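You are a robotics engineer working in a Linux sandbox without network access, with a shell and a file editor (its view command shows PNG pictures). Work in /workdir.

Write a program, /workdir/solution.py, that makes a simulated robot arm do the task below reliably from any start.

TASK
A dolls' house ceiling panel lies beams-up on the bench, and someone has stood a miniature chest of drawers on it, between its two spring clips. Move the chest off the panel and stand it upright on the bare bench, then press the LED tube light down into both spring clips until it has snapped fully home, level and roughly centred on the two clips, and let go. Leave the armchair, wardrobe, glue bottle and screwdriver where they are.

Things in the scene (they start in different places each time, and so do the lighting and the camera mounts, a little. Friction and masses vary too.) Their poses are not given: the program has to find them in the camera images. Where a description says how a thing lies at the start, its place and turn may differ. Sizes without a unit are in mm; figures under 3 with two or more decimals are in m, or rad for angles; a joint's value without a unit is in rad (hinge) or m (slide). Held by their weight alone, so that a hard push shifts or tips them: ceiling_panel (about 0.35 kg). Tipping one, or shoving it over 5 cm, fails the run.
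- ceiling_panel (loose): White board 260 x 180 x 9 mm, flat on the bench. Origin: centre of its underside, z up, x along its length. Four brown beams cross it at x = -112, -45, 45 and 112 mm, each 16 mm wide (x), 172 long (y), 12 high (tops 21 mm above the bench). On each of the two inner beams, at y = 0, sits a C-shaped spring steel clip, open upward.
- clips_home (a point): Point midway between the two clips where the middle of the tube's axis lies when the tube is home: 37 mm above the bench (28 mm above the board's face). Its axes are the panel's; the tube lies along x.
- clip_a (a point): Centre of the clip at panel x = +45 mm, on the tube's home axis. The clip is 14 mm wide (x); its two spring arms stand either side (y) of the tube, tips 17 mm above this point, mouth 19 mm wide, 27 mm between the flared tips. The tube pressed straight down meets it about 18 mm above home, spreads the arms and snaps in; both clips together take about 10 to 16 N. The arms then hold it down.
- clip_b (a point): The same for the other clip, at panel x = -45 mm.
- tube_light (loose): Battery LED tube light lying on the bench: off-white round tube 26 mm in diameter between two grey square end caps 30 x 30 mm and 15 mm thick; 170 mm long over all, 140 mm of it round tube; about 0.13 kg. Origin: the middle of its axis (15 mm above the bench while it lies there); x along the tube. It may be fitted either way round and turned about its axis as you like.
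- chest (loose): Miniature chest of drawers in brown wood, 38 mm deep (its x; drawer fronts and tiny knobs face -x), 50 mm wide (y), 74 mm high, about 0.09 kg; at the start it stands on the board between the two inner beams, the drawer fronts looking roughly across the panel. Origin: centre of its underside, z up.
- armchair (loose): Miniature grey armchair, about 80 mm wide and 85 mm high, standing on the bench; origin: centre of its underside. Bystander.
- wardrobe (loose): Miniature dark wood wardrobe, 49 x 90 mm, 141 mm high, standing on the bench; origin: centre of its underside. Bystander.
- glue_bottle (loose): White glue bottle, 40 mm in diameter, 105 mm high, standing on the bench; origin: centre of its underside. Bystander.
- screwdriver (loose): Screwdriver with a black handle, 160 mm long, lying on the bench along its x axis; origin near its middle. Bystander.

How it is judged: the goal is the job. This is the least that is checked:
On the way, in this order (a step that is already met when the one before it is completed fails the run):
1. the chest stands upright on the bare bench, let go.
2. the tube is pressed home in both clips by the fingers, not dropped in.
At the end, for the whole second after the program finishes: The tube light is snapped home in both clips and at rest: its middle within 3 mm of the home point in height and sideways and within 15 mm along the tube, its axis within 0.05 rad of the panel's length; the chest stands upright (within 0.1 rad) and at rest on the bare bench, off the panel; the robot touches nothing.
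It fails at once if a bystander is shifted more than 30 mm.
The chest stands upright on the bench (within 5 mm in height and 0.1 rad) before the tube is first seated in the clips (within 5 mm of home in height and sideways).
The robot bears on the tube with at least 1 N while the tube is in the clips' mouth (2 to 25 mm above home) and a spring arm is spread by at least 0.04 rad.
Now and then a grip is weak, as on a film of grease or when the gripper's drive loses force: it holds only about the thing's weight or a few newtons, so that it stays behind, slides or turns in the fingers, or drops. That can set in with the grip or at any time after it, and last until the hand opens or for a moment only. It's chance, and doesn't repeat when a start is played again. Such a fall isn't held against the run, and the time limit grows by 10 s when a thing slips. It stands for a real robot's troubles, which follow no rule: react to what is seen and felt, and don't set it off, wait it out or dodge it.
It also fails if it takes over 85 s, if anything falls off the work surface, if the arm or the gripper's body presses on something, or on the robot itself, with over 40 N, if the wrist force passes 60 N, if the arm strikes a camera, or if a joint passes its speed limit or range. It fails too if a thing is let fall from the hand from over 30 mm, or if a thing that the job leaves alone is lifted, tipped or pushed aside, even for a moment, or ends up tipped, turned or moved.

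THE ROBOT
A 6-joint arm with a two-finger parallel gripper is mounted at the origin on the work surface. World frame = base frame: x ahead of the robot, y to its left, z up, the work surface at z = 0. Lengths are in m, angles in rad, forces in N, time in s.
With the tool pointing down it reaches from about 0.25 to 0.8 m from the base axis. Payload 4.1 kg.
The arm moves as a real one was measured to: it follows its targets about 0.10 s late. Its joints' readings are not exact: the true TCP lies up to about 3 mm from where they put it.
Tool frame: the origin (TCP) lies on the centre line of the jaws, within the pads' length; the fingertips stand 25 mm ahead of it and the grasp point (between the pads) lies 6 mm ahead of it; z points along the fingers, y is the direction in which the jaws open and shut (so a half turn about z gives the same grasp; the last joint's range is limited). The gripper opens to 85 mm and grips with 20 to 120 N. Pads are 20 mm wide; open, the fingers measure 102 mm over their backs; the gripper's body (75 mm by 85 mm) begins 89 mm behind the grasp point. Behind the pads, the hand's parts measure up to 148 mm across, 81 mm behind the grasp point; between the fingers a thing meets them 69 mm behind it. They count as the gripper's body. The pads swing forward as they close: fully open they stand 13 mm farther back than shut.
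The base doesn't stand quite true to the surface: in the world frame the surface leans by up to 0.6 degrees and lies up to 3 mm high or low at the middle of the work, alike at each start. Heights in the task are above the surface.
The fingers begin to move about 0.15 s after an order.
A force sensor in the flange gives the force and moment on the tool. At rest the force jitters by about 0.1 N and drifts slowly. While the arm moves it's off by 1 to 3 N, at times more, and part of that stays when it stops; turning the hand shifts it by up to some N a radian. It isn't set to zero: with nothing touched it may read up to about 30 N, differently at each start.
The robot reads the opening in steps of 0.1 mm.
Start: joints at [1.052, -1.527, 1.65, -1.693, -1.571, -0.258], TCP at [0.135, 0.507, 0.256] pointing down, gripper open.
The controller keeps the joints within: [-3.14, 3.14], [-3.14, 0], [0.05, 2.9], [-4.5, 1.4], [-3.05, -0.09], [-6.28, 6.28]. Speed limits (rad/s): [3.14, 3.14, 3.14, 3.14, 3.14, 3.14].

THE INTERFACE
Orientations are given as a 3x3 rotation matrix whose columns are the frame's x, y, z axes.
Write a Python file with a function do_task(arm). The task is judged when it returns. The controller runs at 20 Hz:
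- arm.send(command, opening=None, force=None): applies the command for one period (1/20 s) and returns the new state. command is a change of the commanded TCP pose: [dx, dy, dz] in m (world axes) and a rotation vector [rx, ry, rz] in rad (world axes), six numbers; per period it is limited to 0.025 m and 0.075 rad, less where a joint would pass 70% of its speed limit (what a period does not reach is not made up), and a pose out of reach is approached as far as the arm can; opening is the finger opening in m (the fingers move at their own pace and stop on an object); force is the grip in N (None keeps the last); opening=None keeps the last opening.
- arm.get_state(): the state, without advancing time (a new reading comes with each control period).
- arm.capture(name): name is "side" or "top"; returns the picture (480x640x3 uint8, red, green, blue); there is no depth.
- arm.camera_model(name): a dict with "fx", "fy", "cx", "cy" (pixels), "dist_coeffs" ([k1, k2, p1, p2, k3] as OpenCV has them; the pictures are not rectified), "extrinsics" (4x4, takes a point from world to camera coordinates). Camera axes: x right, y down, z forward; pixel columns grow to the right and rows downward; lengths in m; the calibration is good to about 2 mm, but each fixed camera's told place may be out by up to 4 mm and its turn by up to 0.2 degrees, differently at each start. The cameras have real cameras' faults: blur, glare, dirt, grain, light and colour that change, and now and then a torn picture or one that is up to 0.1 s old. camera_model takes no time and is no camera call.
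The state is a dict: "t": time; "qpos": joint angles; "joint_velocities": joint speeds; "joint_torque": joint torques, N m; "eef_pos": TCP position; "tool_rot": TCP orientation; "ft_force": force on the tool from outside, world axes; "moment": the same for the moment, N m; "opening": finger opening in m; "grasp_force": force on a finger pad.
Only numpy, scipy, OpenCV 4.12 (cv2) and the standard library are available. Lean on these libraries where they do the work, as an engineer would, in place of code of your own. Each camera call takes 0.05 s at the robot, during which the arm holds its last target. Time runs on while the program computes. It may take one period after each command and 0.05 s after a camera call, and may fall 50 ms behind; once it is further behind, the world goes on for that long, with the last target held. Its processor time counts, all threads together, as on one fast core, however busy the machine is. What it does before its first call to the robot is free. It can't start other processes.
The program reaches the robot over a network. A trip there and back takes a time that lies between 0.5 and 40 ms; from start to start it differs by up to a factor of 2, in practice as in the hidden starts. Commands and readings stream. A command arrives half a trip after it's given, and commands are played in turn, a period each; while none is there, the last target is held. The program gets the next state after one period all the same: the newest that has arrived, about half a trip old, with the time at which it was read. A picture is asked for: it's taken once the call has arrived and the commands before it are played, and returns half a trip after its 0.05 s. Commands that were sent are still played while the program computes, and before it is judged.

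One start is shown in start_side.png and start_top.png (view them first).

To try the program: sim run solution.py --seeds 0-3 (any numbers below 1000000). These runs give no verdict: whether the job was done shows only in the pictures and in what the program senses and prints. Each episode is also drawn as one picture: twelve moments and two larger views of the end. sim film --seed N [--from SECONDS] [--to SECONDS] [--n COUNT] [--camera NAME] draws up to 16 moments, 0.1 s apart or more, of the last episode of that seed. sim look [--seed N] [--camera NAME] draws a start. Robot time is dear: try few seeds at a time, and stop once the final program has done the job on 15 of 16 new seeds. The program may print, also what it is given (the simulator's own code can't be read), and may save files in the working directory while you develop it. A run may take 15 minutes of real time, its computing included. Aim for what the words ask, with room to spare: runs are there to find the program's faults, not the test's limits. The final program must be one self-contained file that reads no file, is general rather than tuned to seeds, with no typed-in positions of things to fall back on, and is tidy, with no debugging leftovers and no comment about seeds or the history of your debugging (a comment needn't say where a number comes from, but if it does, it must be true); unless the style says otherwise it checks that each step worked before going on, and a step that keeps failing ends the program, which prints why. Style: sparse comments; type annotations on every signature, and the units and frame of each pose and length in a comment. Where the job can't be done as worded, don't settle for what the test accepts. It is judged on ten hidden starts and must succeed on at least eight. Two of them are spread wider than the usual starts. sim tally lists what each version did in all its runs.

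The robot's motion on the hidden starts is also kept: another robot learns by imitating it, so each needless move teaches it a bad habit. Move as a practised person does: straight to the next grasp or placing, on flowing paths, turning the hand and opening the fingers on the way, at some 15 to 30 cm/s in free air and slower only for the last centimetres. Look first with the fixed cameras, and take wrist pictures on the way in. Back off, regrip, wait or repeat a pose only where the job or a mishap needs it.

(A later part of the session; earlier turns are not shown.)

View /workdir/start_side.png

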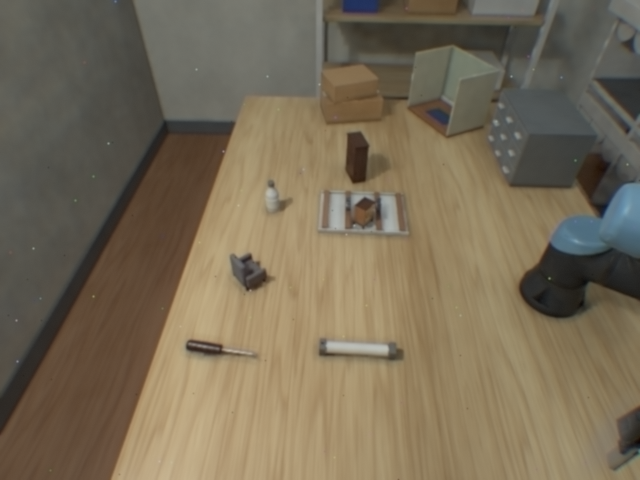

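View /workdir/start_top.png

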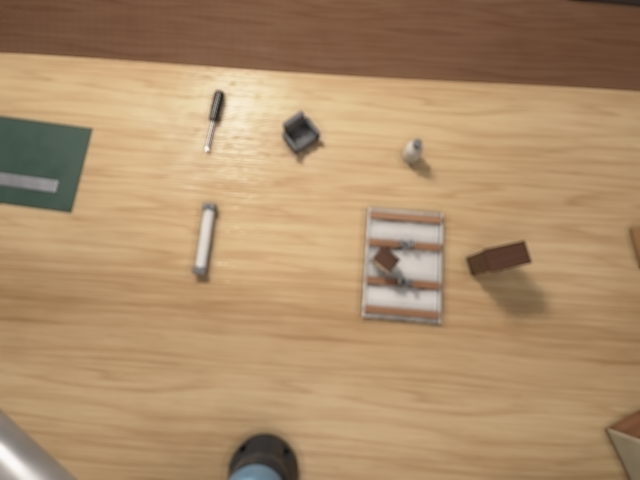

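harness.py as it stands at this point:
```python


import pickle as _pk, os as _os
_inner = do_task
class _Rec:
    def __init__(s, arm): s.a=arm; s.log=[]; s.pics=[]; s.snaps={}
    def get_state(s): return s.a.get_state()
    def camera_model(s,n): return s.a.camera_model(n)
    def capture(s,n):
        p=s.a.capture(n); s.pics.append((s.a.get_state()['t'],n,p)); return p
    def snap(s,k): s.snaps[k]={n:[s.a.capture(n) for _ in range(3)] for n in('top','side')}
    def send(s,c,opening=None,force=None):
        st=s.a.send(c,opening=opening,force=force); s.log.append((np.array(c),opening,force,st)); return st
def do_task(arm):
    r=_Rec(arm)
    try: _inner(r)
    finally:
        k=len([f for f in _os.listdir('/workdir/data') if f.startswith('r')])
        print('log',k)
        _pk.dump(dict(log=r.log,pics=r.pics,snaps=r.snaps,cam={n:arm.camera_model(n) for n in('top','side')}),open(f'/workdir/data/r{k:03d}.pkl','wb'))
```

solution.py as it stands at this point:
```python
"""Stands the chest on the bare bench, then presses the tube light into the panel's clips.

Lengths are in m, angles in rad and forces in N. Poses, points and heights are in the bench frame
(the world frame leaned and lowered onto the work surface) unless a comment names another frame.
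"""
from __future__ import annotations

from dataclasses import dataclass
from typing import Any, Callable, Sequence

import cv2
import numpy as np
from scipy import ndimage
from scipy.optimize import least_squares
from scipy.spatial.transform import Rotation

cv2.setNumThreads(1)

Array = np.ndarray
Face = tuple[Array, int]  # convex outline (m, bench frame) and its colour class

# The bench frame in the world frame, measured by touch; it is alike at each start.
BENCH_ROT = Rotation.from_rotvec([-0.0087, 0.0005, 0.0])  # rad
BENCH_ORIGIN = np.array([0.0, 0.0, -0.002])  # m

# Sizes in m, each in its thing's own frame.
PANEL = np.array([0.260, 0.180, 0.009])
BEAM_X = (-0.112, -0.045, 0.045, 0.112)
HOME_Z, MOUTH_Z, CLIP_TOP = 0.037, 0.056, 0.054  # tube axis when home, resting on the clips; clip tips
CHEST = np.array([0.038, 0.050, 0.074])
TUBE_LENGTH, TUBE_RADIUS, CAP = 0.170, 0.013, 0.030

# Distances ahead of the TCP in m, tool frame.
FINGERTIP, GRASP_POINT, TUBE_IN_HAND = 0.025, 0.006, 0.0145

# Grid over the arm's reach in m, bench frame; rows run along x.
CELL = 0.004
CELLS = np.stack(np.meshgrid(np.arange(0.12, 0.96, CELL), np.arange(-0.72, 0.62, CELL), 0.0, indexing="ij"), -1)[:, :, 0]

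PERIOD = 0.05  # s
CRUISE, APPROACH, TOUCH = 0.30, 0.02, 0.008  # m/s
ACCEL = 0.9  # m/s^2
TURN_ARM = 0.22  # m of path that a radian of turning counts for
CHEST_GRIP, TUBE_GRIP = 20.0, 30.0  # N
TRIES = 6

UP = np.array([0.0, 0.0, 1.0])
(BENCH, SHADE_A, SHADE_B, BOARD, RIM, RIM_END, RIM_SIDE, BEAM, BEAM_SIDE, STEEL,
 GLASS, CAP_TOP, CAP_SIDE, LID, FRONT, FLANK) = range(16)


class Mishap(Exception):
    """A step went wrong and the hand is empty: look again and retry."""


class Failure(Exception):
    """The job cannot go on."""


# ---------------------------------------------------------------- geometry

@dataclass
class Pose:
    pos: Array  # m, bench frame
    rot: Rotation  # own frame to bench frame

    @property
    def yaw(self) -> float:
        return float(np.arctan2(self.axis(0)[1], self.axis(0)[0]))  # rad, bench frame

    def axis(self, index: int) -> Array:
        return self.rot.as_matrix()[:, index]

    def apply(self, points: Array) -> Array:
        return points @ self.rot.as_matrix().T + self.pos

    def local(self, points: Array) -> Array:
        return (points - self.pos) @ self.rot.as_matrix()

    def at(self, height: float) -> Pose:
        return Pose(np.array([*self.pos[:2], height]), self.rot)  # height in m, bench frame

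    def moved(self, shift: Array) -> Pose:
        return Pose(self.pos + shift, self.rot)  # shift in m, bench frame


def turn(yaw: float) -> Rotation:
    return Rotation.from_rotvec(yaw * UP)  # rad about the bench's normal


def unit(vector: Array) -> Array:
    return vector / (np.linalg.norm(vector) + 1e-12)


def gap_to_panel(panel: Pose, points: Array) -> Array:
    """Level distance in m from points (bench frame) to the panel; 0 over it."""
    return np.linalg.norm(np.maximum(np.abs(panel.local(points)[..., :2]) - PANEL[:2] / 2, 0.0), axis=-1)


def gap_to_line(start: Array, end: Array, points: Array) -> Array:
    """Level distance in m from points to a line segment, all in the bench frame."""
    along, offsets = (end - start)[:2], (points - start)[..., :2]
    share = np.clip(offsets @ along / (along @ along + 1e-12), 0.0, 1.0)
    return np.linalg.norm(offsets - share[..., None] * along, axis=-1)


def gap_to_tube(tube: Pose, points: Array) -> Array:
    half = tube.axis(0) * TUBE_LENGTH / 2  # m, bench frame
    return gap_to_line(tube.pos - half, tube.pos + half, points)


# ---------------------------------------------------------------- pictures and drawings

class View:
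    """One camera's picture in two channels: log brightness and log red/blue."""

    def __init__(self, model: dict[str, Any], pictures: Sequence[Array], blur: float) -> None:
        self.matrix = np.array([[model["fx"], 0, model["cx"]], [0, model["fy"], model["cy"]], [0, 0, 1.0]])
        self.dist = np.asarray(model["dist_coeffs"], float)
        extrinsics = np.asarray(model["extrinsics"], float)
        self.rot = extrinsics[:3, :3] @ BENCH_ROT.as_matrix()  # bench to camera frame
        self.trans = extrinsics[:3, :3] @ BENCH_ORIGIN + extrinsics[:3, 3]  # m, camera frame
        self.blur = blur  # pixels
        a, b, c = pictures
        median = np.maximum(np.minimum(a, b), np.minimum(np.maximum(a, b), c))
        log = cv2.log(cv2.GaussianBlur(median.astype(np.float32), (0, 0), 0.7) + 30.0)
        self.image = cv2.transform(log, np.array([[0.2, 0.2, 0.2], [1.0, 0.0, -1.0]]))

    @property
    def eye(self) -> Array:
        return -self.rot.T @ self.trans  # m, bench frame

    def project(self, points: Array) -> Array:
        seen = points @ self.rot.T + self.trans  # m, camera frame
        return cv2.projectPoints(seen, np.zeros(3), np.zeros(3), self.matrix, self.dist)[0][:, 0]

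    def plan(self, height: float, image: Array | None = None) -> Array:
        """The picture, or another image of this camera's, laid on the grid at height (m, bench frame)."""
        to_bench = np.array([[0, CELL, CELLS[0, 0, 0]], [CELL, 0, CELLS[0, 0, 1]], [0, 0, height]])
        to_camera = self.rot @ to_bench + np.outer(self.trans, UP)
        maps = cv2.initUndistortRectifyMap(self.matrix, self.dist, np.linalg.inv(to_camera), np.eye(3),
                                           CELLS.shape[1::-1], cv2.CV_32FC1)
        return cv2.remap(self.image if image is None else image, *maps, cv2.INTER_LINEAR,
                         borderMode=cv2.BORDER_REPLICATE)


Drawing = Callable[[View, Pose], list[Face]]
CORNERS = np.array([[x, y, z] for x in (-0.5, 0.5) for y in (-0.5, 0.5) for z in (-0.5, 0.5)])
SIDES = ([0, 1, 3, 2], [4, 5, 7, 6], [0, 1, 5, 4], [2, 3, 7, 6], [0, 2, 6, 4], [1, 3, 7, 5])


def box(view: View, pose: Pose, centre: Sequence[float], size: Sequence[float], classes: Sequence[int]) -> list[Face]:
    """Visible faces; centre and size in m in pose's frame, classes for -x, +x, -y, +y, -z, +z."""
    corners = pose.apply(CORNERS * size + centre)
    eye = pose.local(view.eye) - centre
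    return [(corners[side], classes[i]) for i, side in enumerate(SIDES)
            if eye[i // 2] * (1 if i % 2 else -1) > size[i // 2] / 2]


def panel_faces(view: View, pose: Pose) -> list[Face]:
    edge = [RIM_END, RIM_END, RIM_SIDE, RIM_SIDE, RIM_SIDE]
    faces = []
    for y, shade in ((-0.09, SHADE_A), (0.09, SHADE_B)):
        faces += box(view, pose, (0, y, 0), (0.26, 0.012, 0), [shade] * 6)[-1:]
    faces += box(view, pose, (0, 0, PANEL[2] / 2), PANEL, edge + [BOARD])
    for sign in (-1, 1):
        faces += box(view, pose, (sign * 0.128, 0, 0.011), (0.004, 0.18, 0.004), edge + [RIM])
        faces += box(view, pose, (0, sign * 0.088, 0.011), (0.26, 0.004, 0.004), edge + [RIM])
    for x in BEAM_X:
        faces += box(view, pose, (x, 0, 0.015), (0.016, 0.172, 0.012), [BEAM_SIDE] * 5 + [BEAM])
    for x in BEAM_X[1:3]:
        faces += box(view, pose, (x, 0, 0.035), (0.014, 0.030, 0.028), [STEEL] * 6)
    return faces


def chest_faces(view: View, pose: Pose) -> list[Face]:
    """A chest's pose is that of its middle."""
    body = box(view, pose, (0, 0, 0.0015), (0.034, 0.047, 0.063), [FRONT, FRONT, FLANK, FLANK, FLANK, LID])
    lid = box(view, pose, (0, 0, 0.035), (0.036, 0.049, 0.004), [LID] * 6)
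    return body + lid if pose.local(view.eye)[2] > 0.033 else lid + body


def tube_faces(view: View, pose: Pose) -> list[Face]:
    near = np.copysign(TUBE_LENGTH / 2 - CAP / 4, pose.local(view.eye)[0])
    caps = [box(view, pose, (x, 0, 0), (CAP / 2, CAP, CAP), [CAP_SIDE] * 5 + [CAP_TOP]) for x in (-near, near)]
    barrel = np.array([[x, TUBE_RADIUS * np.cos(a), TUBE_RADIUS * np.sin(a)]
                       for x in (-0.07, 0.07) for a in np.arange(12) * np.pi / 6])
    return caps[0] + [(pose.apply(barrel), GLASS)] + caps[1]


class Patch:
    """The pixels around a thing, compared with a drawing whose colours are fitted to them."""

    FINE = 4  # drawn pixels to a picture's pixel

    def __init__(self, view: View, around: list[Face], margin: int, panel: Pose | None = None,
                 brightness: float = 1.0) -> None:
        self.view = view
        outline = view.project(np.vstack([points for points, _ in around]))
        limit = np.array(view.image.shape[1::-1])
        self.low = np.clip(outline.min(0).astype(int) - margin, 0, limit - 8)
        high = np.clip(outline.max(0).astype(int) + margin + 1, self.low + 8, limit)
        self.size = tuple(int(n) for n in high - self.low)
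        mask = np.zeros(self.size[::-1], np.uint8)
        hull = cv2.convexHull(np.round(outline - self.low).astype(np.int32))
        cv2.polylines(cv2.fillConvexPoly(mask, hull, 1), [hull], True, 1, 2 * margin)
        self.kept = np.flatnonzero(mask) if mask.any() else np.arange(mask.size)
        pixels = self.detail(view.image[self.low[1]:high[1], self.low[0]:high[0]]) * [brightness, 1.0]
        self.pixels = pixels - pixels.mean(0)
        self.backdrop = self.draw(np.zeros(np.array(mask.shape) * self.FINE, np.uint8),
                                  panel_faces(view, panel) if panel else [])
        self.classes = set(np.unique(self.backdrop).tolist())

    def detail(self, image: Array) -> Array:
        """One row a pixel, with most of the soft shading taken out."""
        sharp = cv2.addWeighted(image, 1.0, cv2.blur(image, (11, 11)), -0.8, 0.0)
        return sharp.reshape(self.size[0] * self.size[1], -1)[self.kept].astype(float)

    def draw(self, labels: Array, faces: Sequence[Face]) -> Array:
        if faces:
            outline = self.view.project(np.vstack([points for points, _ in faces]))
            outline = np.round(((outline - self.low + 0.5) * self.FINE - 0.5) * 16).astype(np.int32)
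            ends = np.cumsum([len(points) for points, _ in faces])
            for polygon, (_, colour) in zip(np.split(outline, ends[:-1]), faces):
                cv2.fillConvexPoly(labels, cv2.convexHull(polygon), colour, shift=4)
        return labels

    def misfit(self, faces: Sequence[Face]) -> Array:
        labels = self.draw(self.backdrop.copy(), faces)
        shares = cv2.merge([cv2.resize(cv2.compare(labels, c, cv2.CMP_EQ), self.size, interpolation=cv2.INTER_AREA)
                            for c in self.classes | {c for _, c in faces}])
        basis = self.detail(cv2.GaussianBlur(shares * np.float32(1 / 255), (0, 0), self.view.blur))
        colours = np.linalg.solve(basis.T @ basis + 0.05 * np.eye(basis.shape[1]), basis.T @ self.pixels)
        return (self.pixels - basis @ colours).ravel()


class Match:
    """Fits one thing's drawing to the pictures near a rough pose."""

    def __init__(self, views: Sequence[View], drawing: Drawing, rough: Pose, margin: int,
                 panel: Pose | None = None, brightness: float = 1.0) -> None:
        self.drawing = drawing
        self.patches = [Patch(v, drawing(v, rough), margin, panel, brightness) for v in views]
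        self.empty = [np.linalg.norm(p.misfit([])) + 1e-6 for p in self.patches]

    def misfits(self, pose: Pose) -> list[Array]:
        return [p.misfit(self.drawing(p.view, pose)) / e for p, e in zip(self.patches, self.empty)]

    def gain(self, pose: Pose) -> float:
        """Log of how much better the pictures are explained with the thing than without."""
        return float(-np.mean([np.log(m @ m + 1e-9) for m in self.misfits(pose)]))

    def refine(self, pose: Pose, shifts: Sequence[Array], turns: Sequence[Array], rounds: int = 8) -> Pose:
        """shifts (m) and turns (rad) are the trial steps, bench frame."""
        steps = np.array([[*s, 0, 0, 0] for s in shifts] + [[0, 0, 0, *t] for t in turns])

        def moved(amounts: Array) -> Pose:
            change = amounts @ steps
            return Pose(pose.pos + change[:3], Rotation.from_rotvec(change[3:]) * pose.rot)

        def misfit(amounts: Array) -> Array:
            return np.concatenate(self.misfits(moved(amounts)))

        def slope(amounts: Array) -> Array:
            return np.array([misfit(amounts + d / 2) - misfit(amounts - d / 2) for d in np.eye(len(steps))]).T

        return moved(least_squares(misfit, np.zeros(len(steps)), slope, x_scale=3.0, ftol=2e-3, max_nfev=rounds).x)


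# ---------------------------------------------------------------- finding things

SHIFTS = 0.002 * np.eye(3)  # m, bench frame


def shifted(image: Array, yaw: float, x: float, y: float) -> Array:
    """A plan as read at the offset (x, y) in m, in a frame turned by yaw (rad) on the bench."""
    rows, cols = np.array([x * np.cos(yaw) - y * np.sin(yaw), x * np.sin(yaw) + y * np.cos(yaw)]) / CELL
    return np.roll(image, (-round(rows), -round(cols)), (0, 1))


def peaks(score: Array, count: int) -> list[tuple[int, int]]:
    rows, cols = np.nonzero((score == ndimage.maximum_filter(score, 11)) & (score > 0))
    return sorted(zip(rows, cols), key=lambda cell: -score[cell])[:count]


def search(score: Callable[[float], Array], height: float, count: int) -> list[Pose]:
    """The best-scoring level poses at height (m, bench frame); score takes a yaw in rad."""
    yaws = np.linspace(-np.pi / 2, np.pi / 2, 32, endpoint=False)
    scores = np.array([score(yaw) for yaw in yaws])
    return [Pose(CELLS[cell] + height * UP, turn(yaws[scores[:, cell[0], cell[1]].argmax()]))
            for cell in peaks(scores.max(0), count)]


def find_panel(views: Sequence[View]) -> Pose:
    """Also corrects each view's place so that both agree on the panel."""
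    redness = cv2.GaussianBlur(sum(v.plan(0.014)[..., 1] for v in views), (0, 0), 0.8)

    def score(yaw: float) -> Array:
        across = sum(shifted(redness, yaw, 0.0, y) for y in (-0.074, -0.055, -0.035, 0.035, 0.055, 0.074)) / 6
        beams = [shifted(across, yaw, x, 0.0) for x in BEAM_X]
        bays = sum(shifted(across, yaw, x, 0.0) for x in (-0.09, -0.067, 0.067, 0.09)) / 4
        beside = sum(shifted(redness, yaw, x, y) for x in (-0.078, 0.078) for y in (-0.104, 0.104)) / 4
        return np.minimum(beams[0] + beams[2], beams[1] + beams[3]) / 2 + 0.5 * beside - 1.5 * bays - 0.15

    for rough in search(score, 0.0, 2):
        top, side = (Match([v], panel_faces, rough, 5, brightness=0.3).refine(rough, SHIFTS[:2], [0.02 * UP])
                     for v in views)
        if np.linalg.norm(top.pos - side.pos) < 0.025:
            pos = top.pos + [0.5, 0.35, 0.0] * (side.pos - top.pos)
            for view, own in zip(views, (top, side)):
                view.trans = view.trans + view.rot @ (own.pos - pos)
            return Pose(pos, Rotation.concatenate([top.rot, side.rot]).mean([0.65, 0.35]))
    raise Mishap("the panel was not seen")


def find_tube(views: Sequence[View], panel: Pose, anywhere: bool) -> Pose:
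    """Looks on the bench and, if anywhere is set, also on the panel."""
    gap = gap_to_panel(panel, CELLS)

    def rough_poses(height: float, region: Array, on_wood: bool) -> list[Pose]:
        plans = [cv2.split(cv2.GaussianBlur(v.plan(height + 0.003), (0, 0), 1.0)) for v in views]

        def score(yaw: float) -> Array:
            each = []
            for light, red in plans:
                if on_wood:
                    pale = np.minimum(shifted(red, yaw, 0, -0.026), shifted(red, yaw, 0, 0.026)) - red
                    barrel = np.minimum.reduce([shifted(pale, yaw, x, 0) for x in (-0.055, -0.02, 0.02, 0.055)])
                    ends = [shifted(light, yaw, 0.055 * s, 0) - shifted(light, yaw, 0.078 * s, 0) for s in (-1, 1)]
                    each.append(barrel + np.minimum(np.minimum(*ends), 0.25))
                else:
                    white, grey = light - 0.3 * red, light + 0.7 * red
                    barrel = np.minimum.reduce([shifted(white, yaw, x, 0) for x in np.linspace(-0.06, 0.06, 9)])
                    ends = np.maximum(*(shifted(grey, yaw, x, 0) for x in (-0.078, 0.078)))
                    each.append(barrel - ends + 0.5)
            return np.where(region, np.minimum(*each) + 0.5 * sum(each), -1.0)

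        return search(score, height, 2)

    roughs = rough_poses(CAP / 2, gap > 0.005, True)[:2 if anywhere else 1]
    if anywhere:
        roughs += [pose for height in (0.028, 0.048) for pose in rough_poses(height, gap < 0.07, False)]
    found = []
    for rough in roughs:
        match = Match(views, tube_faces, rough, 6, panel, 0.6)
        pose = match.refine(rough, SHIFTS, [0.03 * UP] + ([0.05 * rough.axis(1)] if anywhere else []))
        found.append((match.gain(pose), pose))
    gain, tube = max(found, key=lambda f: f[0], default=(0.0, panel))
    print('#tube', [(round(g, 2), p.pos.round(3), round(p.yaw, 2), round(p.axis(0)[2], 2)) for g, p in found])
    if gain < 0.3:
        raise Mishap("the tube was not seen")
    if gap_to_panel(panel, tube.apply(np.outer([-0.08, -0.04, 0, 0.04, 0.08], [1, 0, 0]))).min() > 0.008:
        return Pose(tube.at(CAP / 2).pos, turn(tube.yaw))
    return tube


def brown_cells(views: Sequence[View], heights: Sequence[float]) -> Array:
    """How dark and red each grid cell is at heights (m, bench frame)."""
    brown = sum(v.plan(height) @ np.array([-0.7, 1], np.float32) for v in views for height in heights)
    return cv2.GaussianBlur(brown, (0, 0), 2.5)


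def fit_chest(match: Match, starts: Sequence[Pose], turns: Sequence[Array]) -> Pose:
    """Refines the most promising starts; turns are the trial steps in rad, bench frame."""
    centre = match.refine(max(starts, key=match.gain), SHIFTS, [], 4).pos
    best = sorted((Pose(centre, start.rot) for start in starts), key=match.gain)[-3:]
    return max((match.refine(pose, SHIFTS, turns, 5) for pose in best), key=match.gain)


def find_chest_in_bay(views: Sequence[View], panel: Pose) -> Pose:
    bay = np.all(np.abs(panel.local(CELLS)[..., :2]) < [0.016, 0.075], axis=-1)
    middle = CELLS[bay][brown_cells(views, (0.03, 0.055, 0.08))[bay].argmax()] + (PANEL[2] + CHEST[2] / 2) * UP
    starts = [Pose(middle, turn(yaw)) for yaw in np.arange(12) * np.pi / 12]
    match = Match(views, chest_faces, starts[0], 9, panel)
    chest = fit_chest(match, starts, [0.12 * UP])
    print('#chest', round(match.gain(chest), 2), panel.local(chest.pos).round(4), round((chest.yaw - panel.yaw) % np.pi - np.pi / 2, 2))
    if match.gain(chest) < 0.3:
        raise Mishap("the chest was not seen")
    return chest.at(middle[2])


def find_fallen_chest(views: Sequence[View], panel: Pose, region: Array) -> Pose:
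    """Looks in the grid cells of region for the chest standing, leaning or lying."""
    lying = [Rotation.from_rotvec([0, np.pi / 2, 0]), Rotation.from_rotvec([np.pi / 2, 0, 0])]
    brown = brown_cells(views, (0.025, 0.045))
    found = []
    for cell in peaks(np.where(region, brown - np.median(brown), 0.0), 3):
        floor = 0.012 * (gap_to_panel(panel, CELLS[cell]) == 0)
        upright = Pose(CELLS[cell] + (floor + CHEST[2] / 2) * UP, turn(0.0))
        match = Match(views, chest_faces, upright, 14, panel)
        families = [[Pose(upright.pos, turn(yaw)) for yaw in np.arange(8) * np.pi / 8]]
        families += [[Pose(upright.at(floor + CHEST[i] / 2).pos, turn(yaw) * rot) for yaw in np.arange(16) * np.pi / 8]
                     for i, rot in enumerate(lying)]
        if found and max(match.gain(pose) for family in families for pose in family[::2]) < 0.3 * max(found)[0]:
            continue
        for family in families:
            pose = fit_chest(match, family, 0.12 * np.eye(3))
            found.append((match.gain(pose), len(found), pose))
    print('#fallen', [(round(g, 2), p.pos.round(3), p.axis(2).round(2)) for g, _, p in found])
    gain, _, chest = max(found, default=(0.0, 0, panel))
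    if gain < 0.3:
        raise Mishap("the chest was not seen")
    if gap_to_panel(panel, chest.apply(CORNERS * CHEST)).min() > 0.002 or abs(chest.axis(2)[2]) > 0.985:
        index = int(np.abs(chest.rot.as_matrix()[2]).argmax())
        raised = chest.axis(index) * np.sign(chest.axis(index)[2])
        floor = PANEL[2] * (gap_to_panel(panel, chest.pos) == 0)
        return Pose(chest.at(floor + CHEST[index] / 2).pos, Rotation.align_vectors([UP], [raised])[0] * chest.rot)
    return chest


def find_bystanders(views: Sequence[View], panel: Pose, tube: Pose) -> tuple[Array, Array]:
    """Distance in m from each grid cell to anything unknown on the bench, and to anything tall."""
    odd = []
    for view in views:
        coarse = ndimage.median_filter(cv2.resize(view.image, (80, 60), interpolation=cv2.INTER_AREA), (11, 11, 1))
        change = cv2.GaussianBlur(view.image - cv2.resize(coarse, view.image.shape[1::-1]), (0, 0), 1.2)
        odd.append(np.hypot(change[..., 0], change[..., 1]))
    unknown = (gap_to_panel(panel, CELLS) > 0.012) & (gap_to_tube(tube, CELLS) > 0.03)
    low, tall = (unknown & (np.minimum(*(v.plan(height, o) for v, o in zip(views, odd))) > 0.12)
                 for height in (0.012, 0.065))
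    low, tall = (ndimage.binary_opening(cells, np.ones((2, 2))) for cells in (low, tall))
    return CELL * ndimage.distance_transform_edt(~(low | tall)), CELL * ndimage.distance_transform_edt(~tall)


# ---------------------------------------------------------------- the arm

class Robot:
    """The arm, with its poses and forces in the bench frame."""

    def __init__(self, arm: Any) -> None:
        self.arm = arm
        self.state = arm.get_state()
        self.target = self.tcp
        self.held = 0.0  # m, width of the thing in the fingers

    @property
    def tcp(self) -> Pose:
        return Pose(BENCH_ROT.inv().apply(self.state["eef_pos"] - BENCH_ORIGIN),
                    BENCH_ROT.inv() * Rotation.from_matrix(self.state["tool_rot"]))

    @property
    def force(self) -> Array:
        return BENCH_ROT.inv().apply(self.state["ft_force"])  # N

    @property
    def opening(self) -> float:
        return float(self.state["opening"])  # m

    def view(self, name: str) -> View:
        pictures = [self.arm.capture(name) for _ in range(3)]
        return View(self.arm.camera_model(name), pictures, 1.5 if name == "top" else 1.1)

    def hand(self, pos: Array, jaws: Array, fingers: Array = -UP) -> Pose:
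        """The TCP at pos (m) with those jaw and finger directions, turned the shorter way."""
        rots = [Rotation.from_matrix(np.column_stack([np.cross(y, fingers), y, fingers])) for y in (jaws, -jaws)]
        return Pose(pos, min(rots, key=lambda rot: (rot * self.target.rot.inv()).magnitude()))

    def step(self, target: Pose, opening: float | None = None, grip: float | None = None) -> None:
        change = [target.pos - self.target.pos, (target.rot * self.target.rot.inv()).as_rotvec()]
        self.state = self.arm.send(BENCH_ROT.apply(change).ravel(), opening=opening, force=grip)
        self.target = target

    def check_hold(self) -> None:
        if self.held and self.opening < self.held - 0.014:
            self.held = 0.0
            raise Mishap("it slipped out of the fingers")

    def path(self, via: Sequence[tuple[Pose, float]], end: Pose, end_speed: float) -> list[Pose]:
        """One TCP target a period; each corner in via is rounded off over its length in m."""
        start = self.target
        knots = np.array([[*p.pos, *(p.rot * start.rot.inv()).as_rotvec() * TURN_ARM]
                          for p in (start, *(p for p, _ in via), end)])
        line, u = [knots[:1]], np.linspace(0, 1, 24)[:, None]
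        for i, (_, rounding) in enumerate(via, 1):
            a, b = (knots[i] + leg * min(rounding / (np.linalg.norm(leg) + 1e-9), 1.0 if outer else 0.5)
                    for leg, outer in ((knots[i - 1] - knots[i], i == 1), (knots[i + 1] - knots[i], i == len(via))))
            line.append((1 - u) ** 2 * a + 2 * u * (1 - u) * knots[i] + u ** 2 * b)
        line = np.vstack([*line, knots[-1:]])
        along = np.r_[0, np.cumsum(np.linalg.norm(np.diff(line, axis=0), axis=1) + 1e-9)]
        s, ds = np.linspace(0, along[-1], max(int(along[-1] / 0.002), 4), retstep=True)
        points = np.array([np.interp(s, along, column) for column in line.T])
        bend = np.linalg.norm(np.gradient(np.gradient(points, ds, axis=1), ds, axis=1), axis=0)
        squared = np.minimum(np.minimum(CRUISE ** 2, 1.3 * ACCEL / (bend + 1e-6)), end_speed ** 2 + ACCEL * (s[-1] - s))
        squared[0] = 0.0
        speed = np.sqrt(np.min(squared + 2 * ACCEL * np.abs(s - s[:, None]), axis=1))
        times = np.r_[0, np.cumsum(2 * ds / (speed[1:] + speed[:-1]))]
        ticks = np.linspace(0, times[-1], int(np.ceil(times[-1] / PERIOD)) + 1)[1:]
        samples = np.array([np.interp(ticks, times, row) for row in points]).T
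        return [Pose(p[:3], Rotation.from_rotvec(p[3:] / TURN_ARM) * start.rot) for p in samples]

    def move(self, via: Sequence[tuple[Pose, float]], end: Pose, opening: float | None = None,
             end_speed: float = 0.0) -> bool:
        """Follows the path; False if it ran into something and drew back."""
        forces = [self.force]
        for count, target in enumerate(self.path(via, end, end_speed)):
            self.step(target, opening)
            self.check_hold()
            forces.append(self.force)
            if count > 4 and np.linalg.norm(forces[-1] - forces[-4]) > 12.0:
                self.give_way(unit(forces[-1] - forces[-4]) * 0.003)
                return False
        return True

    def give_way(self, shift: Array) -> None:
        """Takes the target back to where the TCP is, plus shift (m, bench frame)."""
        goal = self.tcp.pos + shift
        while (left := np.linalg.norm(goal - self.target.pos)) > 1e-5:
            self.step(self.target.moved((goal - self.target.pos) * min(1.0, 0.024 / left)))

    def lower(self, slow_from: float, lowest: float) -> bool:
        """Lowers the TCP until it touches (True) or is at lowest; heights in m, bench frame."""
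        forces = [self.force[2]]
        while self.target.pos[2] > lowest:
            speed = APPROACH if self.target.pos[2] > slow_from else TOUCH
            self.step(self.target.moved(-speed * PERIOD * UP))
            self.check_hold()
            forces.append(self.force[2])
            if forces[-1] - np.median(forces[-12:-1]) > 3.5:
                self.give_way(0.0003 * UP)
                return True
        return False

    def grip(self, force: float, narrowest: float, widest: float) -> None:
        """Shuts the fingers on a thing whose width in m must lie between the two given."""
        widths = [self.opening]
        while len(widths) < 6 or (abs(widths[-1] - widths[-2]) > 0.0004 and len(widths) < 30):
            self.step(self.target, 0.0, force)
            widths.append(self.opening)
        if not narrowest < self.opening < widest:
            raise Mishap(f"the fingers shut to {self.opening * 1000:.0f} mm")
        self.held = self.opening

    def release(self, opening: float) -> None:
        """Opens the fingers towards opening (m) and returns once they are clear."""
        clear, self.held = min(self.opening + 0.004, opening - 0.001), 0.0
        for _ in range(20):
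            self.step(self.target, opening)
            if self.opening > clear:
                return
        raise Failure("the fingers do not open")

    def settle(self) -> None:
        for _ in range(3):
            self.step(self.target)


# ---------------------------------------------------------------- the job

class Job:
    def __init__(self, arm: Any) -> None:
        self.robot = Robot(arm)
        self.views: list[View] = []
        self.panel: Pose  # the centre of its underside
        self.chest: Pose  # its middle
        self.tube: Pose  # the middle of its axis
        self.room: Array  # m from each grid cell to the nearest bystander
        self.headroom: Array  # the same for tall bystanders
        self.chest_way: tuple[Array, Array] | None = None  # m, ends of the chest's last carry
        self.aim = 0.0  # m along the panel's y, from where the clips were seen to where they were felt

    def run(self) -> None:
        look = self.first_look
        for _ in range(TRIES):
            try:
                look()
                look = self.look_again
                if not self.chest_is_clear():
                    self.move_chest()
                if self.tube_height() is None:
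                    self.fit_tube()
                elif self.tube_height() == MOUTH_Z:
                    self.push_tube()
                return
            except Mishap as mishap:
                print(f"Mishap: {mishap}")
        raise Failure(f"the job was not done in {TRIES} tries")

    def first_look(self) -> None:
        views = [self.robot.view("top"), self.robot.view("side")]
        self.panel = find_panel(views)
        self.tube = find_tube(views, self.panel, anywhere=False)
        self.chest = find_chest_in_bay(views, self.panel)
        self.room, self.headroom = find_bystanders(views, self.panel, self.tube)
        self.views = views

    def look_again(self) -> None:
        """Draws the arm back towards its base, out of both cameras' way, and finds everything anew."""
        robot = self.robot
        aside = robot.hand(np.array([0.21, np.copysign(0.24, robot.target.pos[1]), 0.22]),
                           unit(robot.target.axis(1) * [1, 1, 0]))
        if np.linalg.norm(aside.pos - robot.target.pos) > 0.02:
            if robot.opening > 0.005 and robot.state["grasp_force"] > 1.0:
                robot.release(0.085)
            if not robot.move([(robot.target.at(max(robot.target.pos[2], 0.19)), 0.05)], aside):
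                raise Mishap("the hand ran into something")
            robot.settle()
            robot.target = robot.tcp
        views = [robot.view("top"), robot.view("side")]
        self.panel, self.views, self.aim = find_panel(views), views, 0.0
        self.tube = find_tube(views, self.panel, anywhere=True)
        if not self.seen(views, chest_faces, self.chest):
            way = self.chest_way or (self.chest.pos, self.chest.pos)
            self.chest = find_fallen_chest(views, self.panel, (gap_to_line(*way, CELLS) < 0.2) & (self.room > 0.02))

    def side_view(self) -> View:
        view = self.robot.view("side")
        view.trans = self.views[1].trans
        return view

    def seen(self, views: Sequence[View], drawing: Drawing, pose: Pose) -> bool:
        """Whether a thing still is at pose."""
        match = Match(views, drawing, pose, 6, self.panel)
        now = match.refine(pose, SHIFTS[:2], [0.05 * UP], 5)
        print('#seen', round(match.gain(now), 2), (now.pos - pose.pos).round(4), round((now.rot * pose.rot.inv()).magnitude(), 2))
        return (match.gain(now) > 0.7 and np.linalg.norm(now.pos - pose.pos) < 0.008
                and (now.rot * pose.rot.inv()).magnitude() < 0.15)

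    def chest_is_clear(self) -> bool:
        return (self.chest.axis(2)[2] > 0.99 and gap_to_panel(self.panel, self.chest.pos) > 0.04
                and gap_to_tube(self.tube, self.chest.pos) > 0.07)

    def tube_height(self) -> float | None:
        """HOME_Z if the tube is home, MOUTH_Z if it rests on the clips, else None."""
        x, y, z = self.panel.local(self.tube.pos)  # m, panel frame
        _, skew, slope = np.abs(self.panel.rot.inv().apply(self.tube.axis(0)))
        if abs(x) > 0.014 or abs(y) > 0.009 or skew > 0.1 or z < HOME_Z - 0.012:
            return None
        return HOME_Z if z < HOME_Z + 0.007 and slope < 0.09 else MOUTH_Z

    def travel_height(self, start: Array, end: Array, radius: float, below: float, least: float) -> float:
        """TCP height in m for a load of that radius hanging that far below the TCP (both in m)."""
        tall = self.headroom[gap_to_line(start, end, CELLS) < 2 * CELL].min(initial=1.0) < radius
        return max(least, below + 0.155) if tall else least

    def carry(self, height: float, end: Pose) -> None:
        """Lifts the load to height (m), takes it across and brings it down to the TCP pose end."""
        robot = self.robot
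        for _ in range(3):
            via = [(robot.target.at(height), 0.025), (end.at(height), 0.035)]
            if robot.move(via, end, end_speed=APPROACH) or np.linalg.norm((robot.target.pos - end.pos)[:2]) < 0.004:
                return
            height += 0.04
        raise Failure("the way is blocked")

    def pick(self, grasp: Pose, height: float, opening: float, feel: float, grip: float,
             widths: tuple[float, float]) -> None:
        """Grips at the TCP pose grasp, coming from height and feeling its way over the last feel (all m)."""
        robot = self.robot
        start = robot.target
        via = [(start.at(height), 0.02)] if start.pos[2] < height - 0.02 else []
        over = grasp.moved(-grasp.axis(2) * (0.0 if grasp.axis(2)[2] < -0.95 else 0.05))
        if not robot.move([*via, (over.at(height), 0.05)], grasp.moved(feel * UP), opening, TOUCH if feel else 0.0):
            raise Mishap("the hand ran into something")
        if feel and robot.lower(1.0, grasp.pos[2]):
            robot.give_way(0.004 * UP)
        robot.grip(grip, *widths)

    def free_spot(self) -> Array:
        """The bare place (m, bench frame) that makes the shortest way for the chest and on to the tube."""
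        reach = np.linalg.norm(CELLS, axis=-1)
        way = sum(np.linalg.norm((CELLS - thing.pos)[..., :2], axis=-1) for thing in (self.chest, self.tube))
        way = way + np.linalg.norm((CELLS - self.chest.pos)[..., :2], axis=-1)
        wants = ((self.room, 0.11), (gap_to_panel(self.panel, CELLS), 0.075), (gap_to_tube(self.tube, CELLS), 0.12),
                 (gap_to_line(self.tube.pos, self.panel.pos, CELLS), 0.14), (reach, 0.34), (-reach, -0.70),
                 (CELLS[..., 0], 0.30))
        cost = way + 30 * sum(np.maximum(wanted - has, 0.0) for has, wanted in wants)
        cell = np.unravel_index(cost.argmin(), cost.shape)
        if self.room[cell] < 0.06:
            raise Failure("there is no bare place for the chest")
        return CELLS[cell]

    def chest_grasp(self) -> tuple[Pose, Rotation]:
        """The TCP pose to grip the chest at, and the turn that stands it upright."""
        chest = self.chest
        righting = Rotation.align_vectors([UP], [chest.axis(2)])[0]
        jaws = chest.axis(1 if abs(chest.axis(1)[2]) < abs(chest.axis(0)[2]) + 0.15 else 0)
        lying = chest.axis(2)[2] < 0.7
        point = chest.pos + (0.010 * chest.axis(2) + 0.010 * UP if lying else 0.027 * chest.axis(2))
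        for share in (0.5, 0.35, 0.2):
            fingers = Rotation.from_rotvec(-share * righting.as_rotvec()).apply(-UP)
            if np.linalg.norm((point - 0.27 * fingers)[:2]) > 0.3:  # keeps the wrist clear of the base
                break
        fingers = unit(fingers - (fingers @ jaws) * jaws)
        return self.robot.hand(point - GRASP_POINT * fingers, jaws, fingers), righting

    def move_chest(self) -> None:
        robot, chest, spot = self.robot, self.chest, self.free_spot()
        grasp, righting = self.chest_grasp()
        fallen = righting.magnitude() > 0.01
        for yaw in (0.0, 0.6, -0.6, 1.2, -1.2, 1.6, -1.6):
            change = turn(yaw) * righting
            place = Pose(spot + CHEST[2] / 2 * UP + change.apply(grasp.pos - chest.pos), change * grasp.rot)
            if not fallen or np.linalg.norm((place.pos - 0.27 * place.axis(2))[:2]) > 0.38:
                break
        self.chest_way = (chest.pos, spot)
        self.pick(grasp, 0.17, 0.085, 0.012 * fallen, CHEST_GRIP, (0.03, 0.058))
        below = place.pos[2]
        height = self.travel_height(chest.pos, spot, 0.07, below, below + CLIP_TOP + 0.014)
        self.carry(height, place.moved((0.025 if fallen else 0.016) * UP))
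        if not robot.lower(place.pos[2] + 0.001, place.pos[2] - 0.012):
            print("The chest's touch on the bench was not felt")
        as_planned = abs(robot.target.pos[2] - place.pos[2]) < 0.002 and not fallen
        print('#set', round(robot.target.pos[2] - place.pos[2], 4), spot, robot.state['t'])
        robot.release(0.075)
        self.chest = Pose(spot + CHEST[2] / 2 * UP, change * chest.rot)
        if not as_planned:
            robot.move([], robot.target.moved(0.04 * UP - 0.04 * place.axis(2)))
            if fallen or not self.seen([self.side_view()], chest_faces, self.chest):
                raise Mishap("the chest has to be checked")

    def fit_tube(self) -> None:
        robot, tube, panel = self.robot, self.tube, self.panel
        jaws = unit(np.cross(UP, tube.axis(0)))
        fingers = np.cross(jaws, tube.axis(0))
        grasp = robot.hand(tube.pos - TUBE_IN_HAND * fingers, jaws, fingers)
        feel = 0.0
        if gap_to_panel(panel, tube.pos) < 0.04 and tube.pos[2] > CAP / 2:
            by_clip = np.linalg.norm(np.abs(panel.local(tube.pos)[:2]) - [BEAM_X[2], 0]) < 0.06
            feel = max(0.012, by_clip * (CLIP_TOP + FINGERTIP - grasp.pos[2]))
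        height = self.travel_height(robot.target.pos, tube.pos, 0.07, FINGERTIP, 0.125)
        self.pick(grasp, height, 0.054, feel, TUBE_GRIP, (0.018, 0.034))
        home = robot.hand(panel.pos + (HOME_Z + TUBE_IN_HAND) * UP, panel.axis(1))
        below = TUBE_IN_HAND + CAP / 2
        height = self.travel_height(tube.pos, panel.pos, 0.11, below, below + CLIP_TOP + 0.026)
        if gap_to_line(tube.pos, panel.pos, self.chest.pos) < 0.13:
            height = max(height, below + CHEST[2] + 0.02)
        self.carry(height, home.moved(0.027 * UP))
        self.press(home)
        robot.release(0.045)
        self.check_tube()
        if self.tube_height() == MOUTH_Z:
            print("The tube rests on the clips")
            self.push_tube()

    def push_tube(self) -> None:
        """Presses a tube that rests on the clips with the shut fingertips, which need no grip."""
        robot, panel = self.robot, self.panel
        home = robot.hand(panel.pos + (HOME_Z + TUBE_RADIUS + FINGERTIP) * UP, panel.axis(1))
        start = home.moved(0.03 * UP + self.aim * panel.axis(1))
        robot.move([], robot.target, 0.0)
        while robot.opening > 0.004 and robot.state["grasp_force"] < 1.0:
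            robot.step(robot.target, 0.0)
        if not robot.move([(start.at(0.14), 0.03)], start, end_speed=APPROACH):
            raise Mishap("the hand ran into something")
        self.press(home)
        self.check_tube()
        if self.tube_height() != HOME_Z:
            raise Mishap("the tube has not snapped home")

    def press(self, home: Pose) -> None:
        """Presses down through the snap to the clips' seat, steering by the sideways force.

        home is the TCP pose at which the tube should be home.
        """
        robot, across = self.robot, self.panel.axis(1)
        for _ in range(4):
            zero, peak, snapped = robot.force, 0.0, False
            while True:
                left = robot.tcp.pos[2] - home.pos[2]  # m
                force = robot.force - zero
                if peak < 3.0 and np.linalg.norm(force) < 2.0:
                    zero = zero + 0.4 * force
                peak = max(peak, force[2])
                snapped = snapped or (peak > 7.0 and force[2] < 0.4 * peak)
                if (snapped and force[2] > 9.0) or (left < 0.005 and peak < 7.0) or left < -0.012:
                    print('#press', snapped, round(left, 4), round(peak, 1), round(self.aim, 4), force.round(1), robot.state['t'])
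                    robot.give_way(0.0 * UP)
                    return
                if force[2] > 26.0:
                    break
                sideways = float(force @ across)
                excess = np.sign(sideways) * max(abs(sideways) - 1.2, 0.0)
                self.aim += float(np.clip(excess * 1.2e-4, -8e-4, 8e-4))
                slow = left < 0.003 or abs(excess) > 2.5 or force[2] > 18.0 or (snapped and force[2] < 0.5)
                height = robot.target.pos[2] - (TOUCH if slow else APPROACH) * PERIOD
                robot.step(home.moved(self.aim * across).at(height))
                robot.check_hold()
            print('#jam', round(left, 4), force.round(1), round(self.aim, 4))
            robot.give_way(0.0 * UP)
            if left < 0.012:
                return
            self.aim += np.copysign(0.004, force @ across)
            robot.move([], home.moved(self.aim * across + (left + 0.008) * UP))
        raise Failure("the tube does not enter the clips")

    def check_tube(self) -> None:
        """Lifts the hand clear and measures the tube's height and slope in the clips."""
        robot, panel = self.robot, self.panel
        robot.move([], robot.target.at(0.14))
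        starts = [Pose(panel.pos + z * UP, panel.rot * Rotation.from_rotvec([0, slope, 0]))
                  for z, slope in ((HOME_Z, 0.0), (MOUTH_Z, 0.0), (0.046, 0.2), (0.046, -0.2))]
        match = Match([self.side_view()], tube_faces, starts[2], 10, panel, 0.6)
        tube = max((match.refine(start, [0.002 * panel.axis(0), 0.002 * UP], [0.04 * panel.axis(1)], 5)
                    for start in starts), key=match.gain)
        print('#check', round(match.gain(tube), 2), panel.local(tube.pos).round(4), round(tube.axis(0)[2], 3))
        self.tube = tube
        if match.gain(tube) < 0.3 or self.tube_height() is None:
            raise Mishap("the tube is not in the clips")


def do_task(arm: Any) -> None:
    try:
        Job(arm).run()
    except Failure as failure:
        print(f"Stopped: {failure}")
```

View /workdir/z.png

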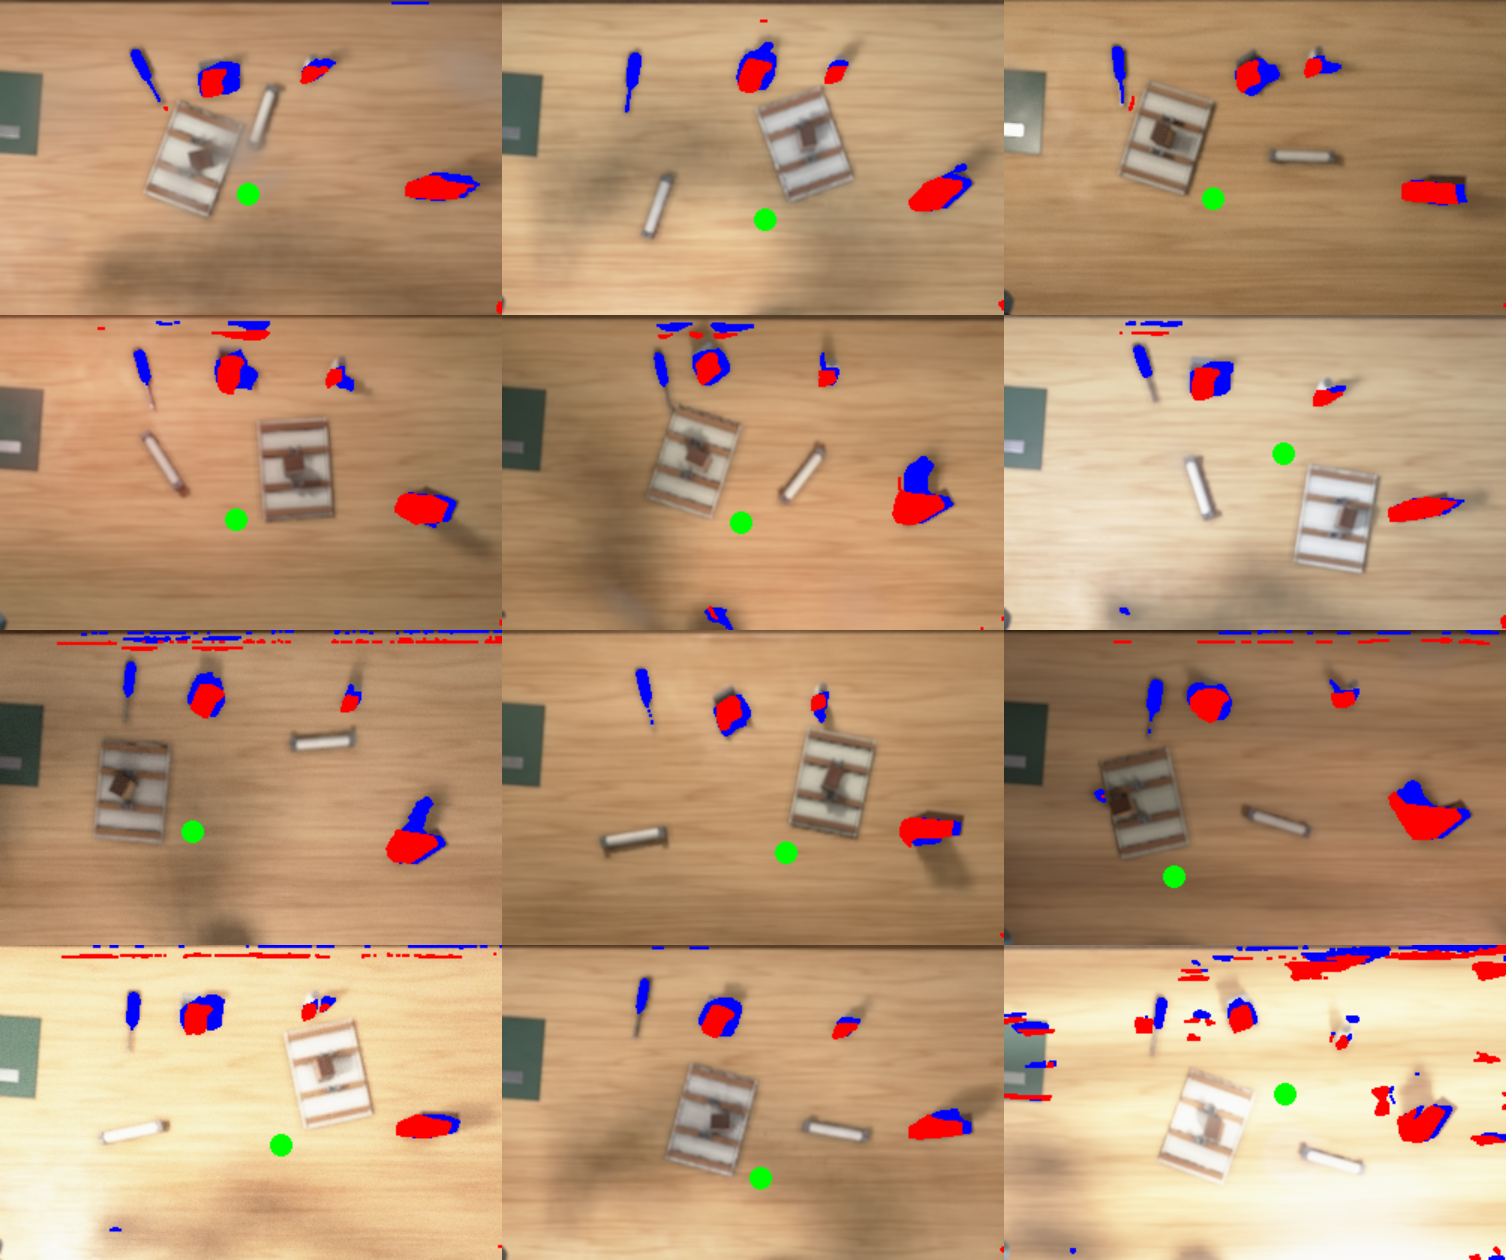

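```bash
cd /workdir; python3 - <<'E'
s=open('solution.py').read()
s=s.replace("panel: Pose, tube: Pose) -> tuple[Array, Array]:","panel: Pose, chest: Pose, tube: Pose) -> tuple[Array, Array]:")
s=s.replace("""    unknown = (gap_to_panel(panel, CELLS) > 0.012) & (gap_to_tube(tube, CELLS) > 0.03)
""","""    unknown = ((gap_to_panel(panel, CELLS) > 0.012) & (gap_to_tube(tube, CELLS) > 0.03)
               & (gap_to_line(chest.pos, chest.pos, CELLS) > 0.085))
""")
s=s.replace("""    return CELL * ndimage.distance_transform_edt(~(low | tall))""","""    tall &= ndimage.binary_dilation(low, iterations=6)
    return CELL * ndimage.distance_transform_edt(~(low | tall))""")
s=s.replace("find_bystanders(views, self.panel, self.tube)","find_bystanders(views, self.panel, self.chest, self.tube)")
open('solution.py','w').write(s)
E
cat > harness.py <<'E'


import pickle as _pk, os as _os
_inner = do_task
class _Rec:
    def __init__(s, arm): s.a=arm; s.log=[]; s.pics=[]; s.grips=0; s.since=0; s.last=None; s.w=0; s.weak=False
    def get_state(s): return s.a.get_state()
    def camera_model(s,n): return s.a.camera_model(n)
    def capture(s,n):
        p=s.a.capture(n); s.pics.append((s.a.get_state()['t'],n,p)); return p
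    def send(s,c,opening=None,force=None):
        if force is not None and not s.last: s.grips+=1; s.since=0
        s.last=force is not None
        if force is None: s.since+=1
        else: s.w=s.a.get_state()['opening']
        o=opening
        for g,n,extra,dur in FAULT.get('weak',[]):
            if s.grips==g and opening is None:
                if s.since==n: o=s.w+extra; s.weak=True
                if s.since==n+dur and s.weak: o=0.0
        if opening is not None: s.weak=False
        st=s.a.send(c,opening=o,force=force); s.log.append((np.array(c),opening,force,st)); return st
def do_task(arm):
    r=_Rec(arm)
    if 'aim' in FAULT:
        ft=Job.fit_tube
        def f(self):
            self.panel=self.panel.moved(FAULT.pop('aim',0)*self.panel.axis(1)); ft(self)
        Job.fit_tube=f
    try: _inner(r)
    finally:
        k=len([f for f in _os.listdir('/workdir/data') if f.startswith('r')])
        g=np.array([s['grasp_force'] for *_,s in r.log]); w=np.array([s['opening'] for *_,s in r.log])
        print('log',k,'grip dips at',[round(r.log[i][3]['t'],1) for i in range(1,len(g)) if g[i]<0.75*g[i-1] and g[i-1]>10 and r.log[i][1] is None])
        _pk.dump(dict(log=r.log,pics=r.pics,cam={n:arm.camera_model(n) for n in('top','side')}),open(f'/workdir/data/r{k:03d}.pkl','wb'))
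E
cat > go.sh <<'E'
(cat solution.py; echo "FAULT=dict($2)"; cat harness.py) > dev.py; sim run dev.py --seeds $1
E
chmod +x go.sh; ./go.sh 8-11
```

```text
seed 8: ran (21.52 s, 3.76 s of it while the program computed)
  peaks (forces smoothed over 0.04 s; joint_speed as a share of its limit): {'wrist_N': 21.3, 'joint_speed': 0.44}
  printed:
    #tube [(1.59, array([ 0.442, -0.117,  0.011]), 1.28, np.float64(0.0))]
    #chest 0.86 [-0.0044  0.0473  0.0421] -1.47
    #set 0.0004 [0.3   0.164 0.   ] 7.1333
    #press True 0.0002 12.6 -0.0001 [-2.6 -1.8  9.2] 14.2833
    #check 0.23 [0.0055 0.     0.0401] -0.004
    Mishap: the tube is not in the clips
    #tube [(0.18, array([ 0.882,  0.241, -0.001]), 0.4, np.float64(0.01)), (0.16, array([ 0.882,  0.24 , -0.001]), 0.35, np.float64(-0.03)), (0.63, array([0.5  , 0.236, 0.029]), 0.21, np.float64(-0.02)), (-0.41, array([0.412, 0.223, 0.036]), -1.36, np.float64(-0.0)), (0.61, array([0.5  , 0.235, 0.035]), 0.22, np.float64(-0.02)), (0.12, array([0.68 , 0.144, 0.053]), -0.8, np.float64(0.03))]
    #seen 0.74 [-0.0003 -0.0015  0.    ] 0.01
    log 3 grip dips at []
seed 9: ran (18.92 s, 0.96 s of it while the program computed)
  peaks (forces smoothed over 0.04 s; joint_speed as a share of its limit): {'wrist_N': 15.36, 'joint_speed': 0.3}
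  printed:
    #tube [(1.37, array([0.455, 0.259, 0.023]), -1.37, np.float64(-0.0))]
    #chest 1.2 [0.0074 0.0155 0.0428] 0.05
    #set 0.0004 [ 0.424 -0.132  0.   ] 8.125
    #press True -0.0001 13.2 0.0001 [-2.7  1.1  9.9] 16.075
    #check 0.64 [0.0051 0.     0.0345] 0.002
    log 2 grip dips at []
seed 10: ran (24.93 s, 3.38 s of it while the program computed)
  peaks (forces smoothed over 0.04 s; joint_speed as a share of its limit): {'wrist_N': 13.62, 'joint_speed': 0.39}
  printed:
    #tube [(1.81, array([ 0.46 , -0.269,  0.008]), 1.4, np.float64(0.0))]
    #chest 0.95 [-0.0029 -0.034   0.0375] -1.34
    Mishap: it slipped out of the fingers
    #tube [(1.85, array([ 0.46 , -0.27 ,  0.007]), 1.4, np.float64(-0.0)), (0.17, array([ 0.902,  0.303, -0.001]), 0.88, np.float64(0.05)), (0.2, array([0.567, 0.039, 0.014]), 1.36, np.float64(0.12)), (0.09, array([0.414, 0.077, 0.016]), -1.75, np.float64(-0.14)), (-0.24, array([0.458, 0.073, 0.034]), -0.29, np.float64(0.02)), (-0.0, array([0.565, 0.039, 0.02 ]), 1.23, np.float64(0.16))]
    #seen 0.8 [ 0.0012 -0.001   0.    ] 0.02
    #set 0.0005 [ 0.336 -0.072  0.   ] 14.7083
    #press True -0.0001 11.6 0.0 [-3.4 -0.  10.9] 22.0583
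    #check 0.31 [-0.0029  0.      0.0346] 0.007
    log 4 grip dips at [5.1]
seed 11: ran (21.15 s, 3.21 s of it while the program computed)
  peaks (forces smoothed over 0.04 s; joint_speed as a share of its limit): {'wrist_N': 14.63, 'joint_speed': 0.23}
  printed:
    #tube [(1.28, array([ 0.379, -0.257,  0.011]), 1.29, np.float64(0.0))]
    #chest 0.9 [-0.0015 -0.0273  0.0401] 0.1
    #set 0.0005 [ 0.56  -0.132  0.   ] 7.2083
    #press True -0.0002 13.6 0.0001 [-4.4  0.5 12.7] 14.0583
    #check 0.27 [-0.0025  0.      0.0381] 0.004
    Mishap: the tube is not in the clips
    #tube [(0.18, array([0.88 , 0.223, 0.   ]), 0.28, np.float64(0.02)), (0.15, array([0.879, 0.182, 0.001]), -0.21, np.float64(-0.04)), (0.47, array([0.47 , 0.073, 0.032]), -0.35, np.float64(0.0)), (-0.12, array([0.393, 0.112, 0.025]), 1.24, np.float64(0.11)), (0.48, array([0.47 , 0.072, 0.032]), -0.35, np.float64(0.01)), (-0.22, array([0.399, 0.135, 0.046]), 1.24, np.float64(-0.06))]
    #seen 0.73 [0.0003 0.0034 0.    ] 0.05
    log 3 grip dips at []
seed 8 drawn, picture: /workdir/pics/film_22_8.png
seed 9 drawn, picture: /workdir/pics/film_22_9.png
seed 10 drawn, picture: /workdir/pics/film_22_10.png
seed 11 drawn, picture: /workdir/pics/film_22_11.png
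4 run
```

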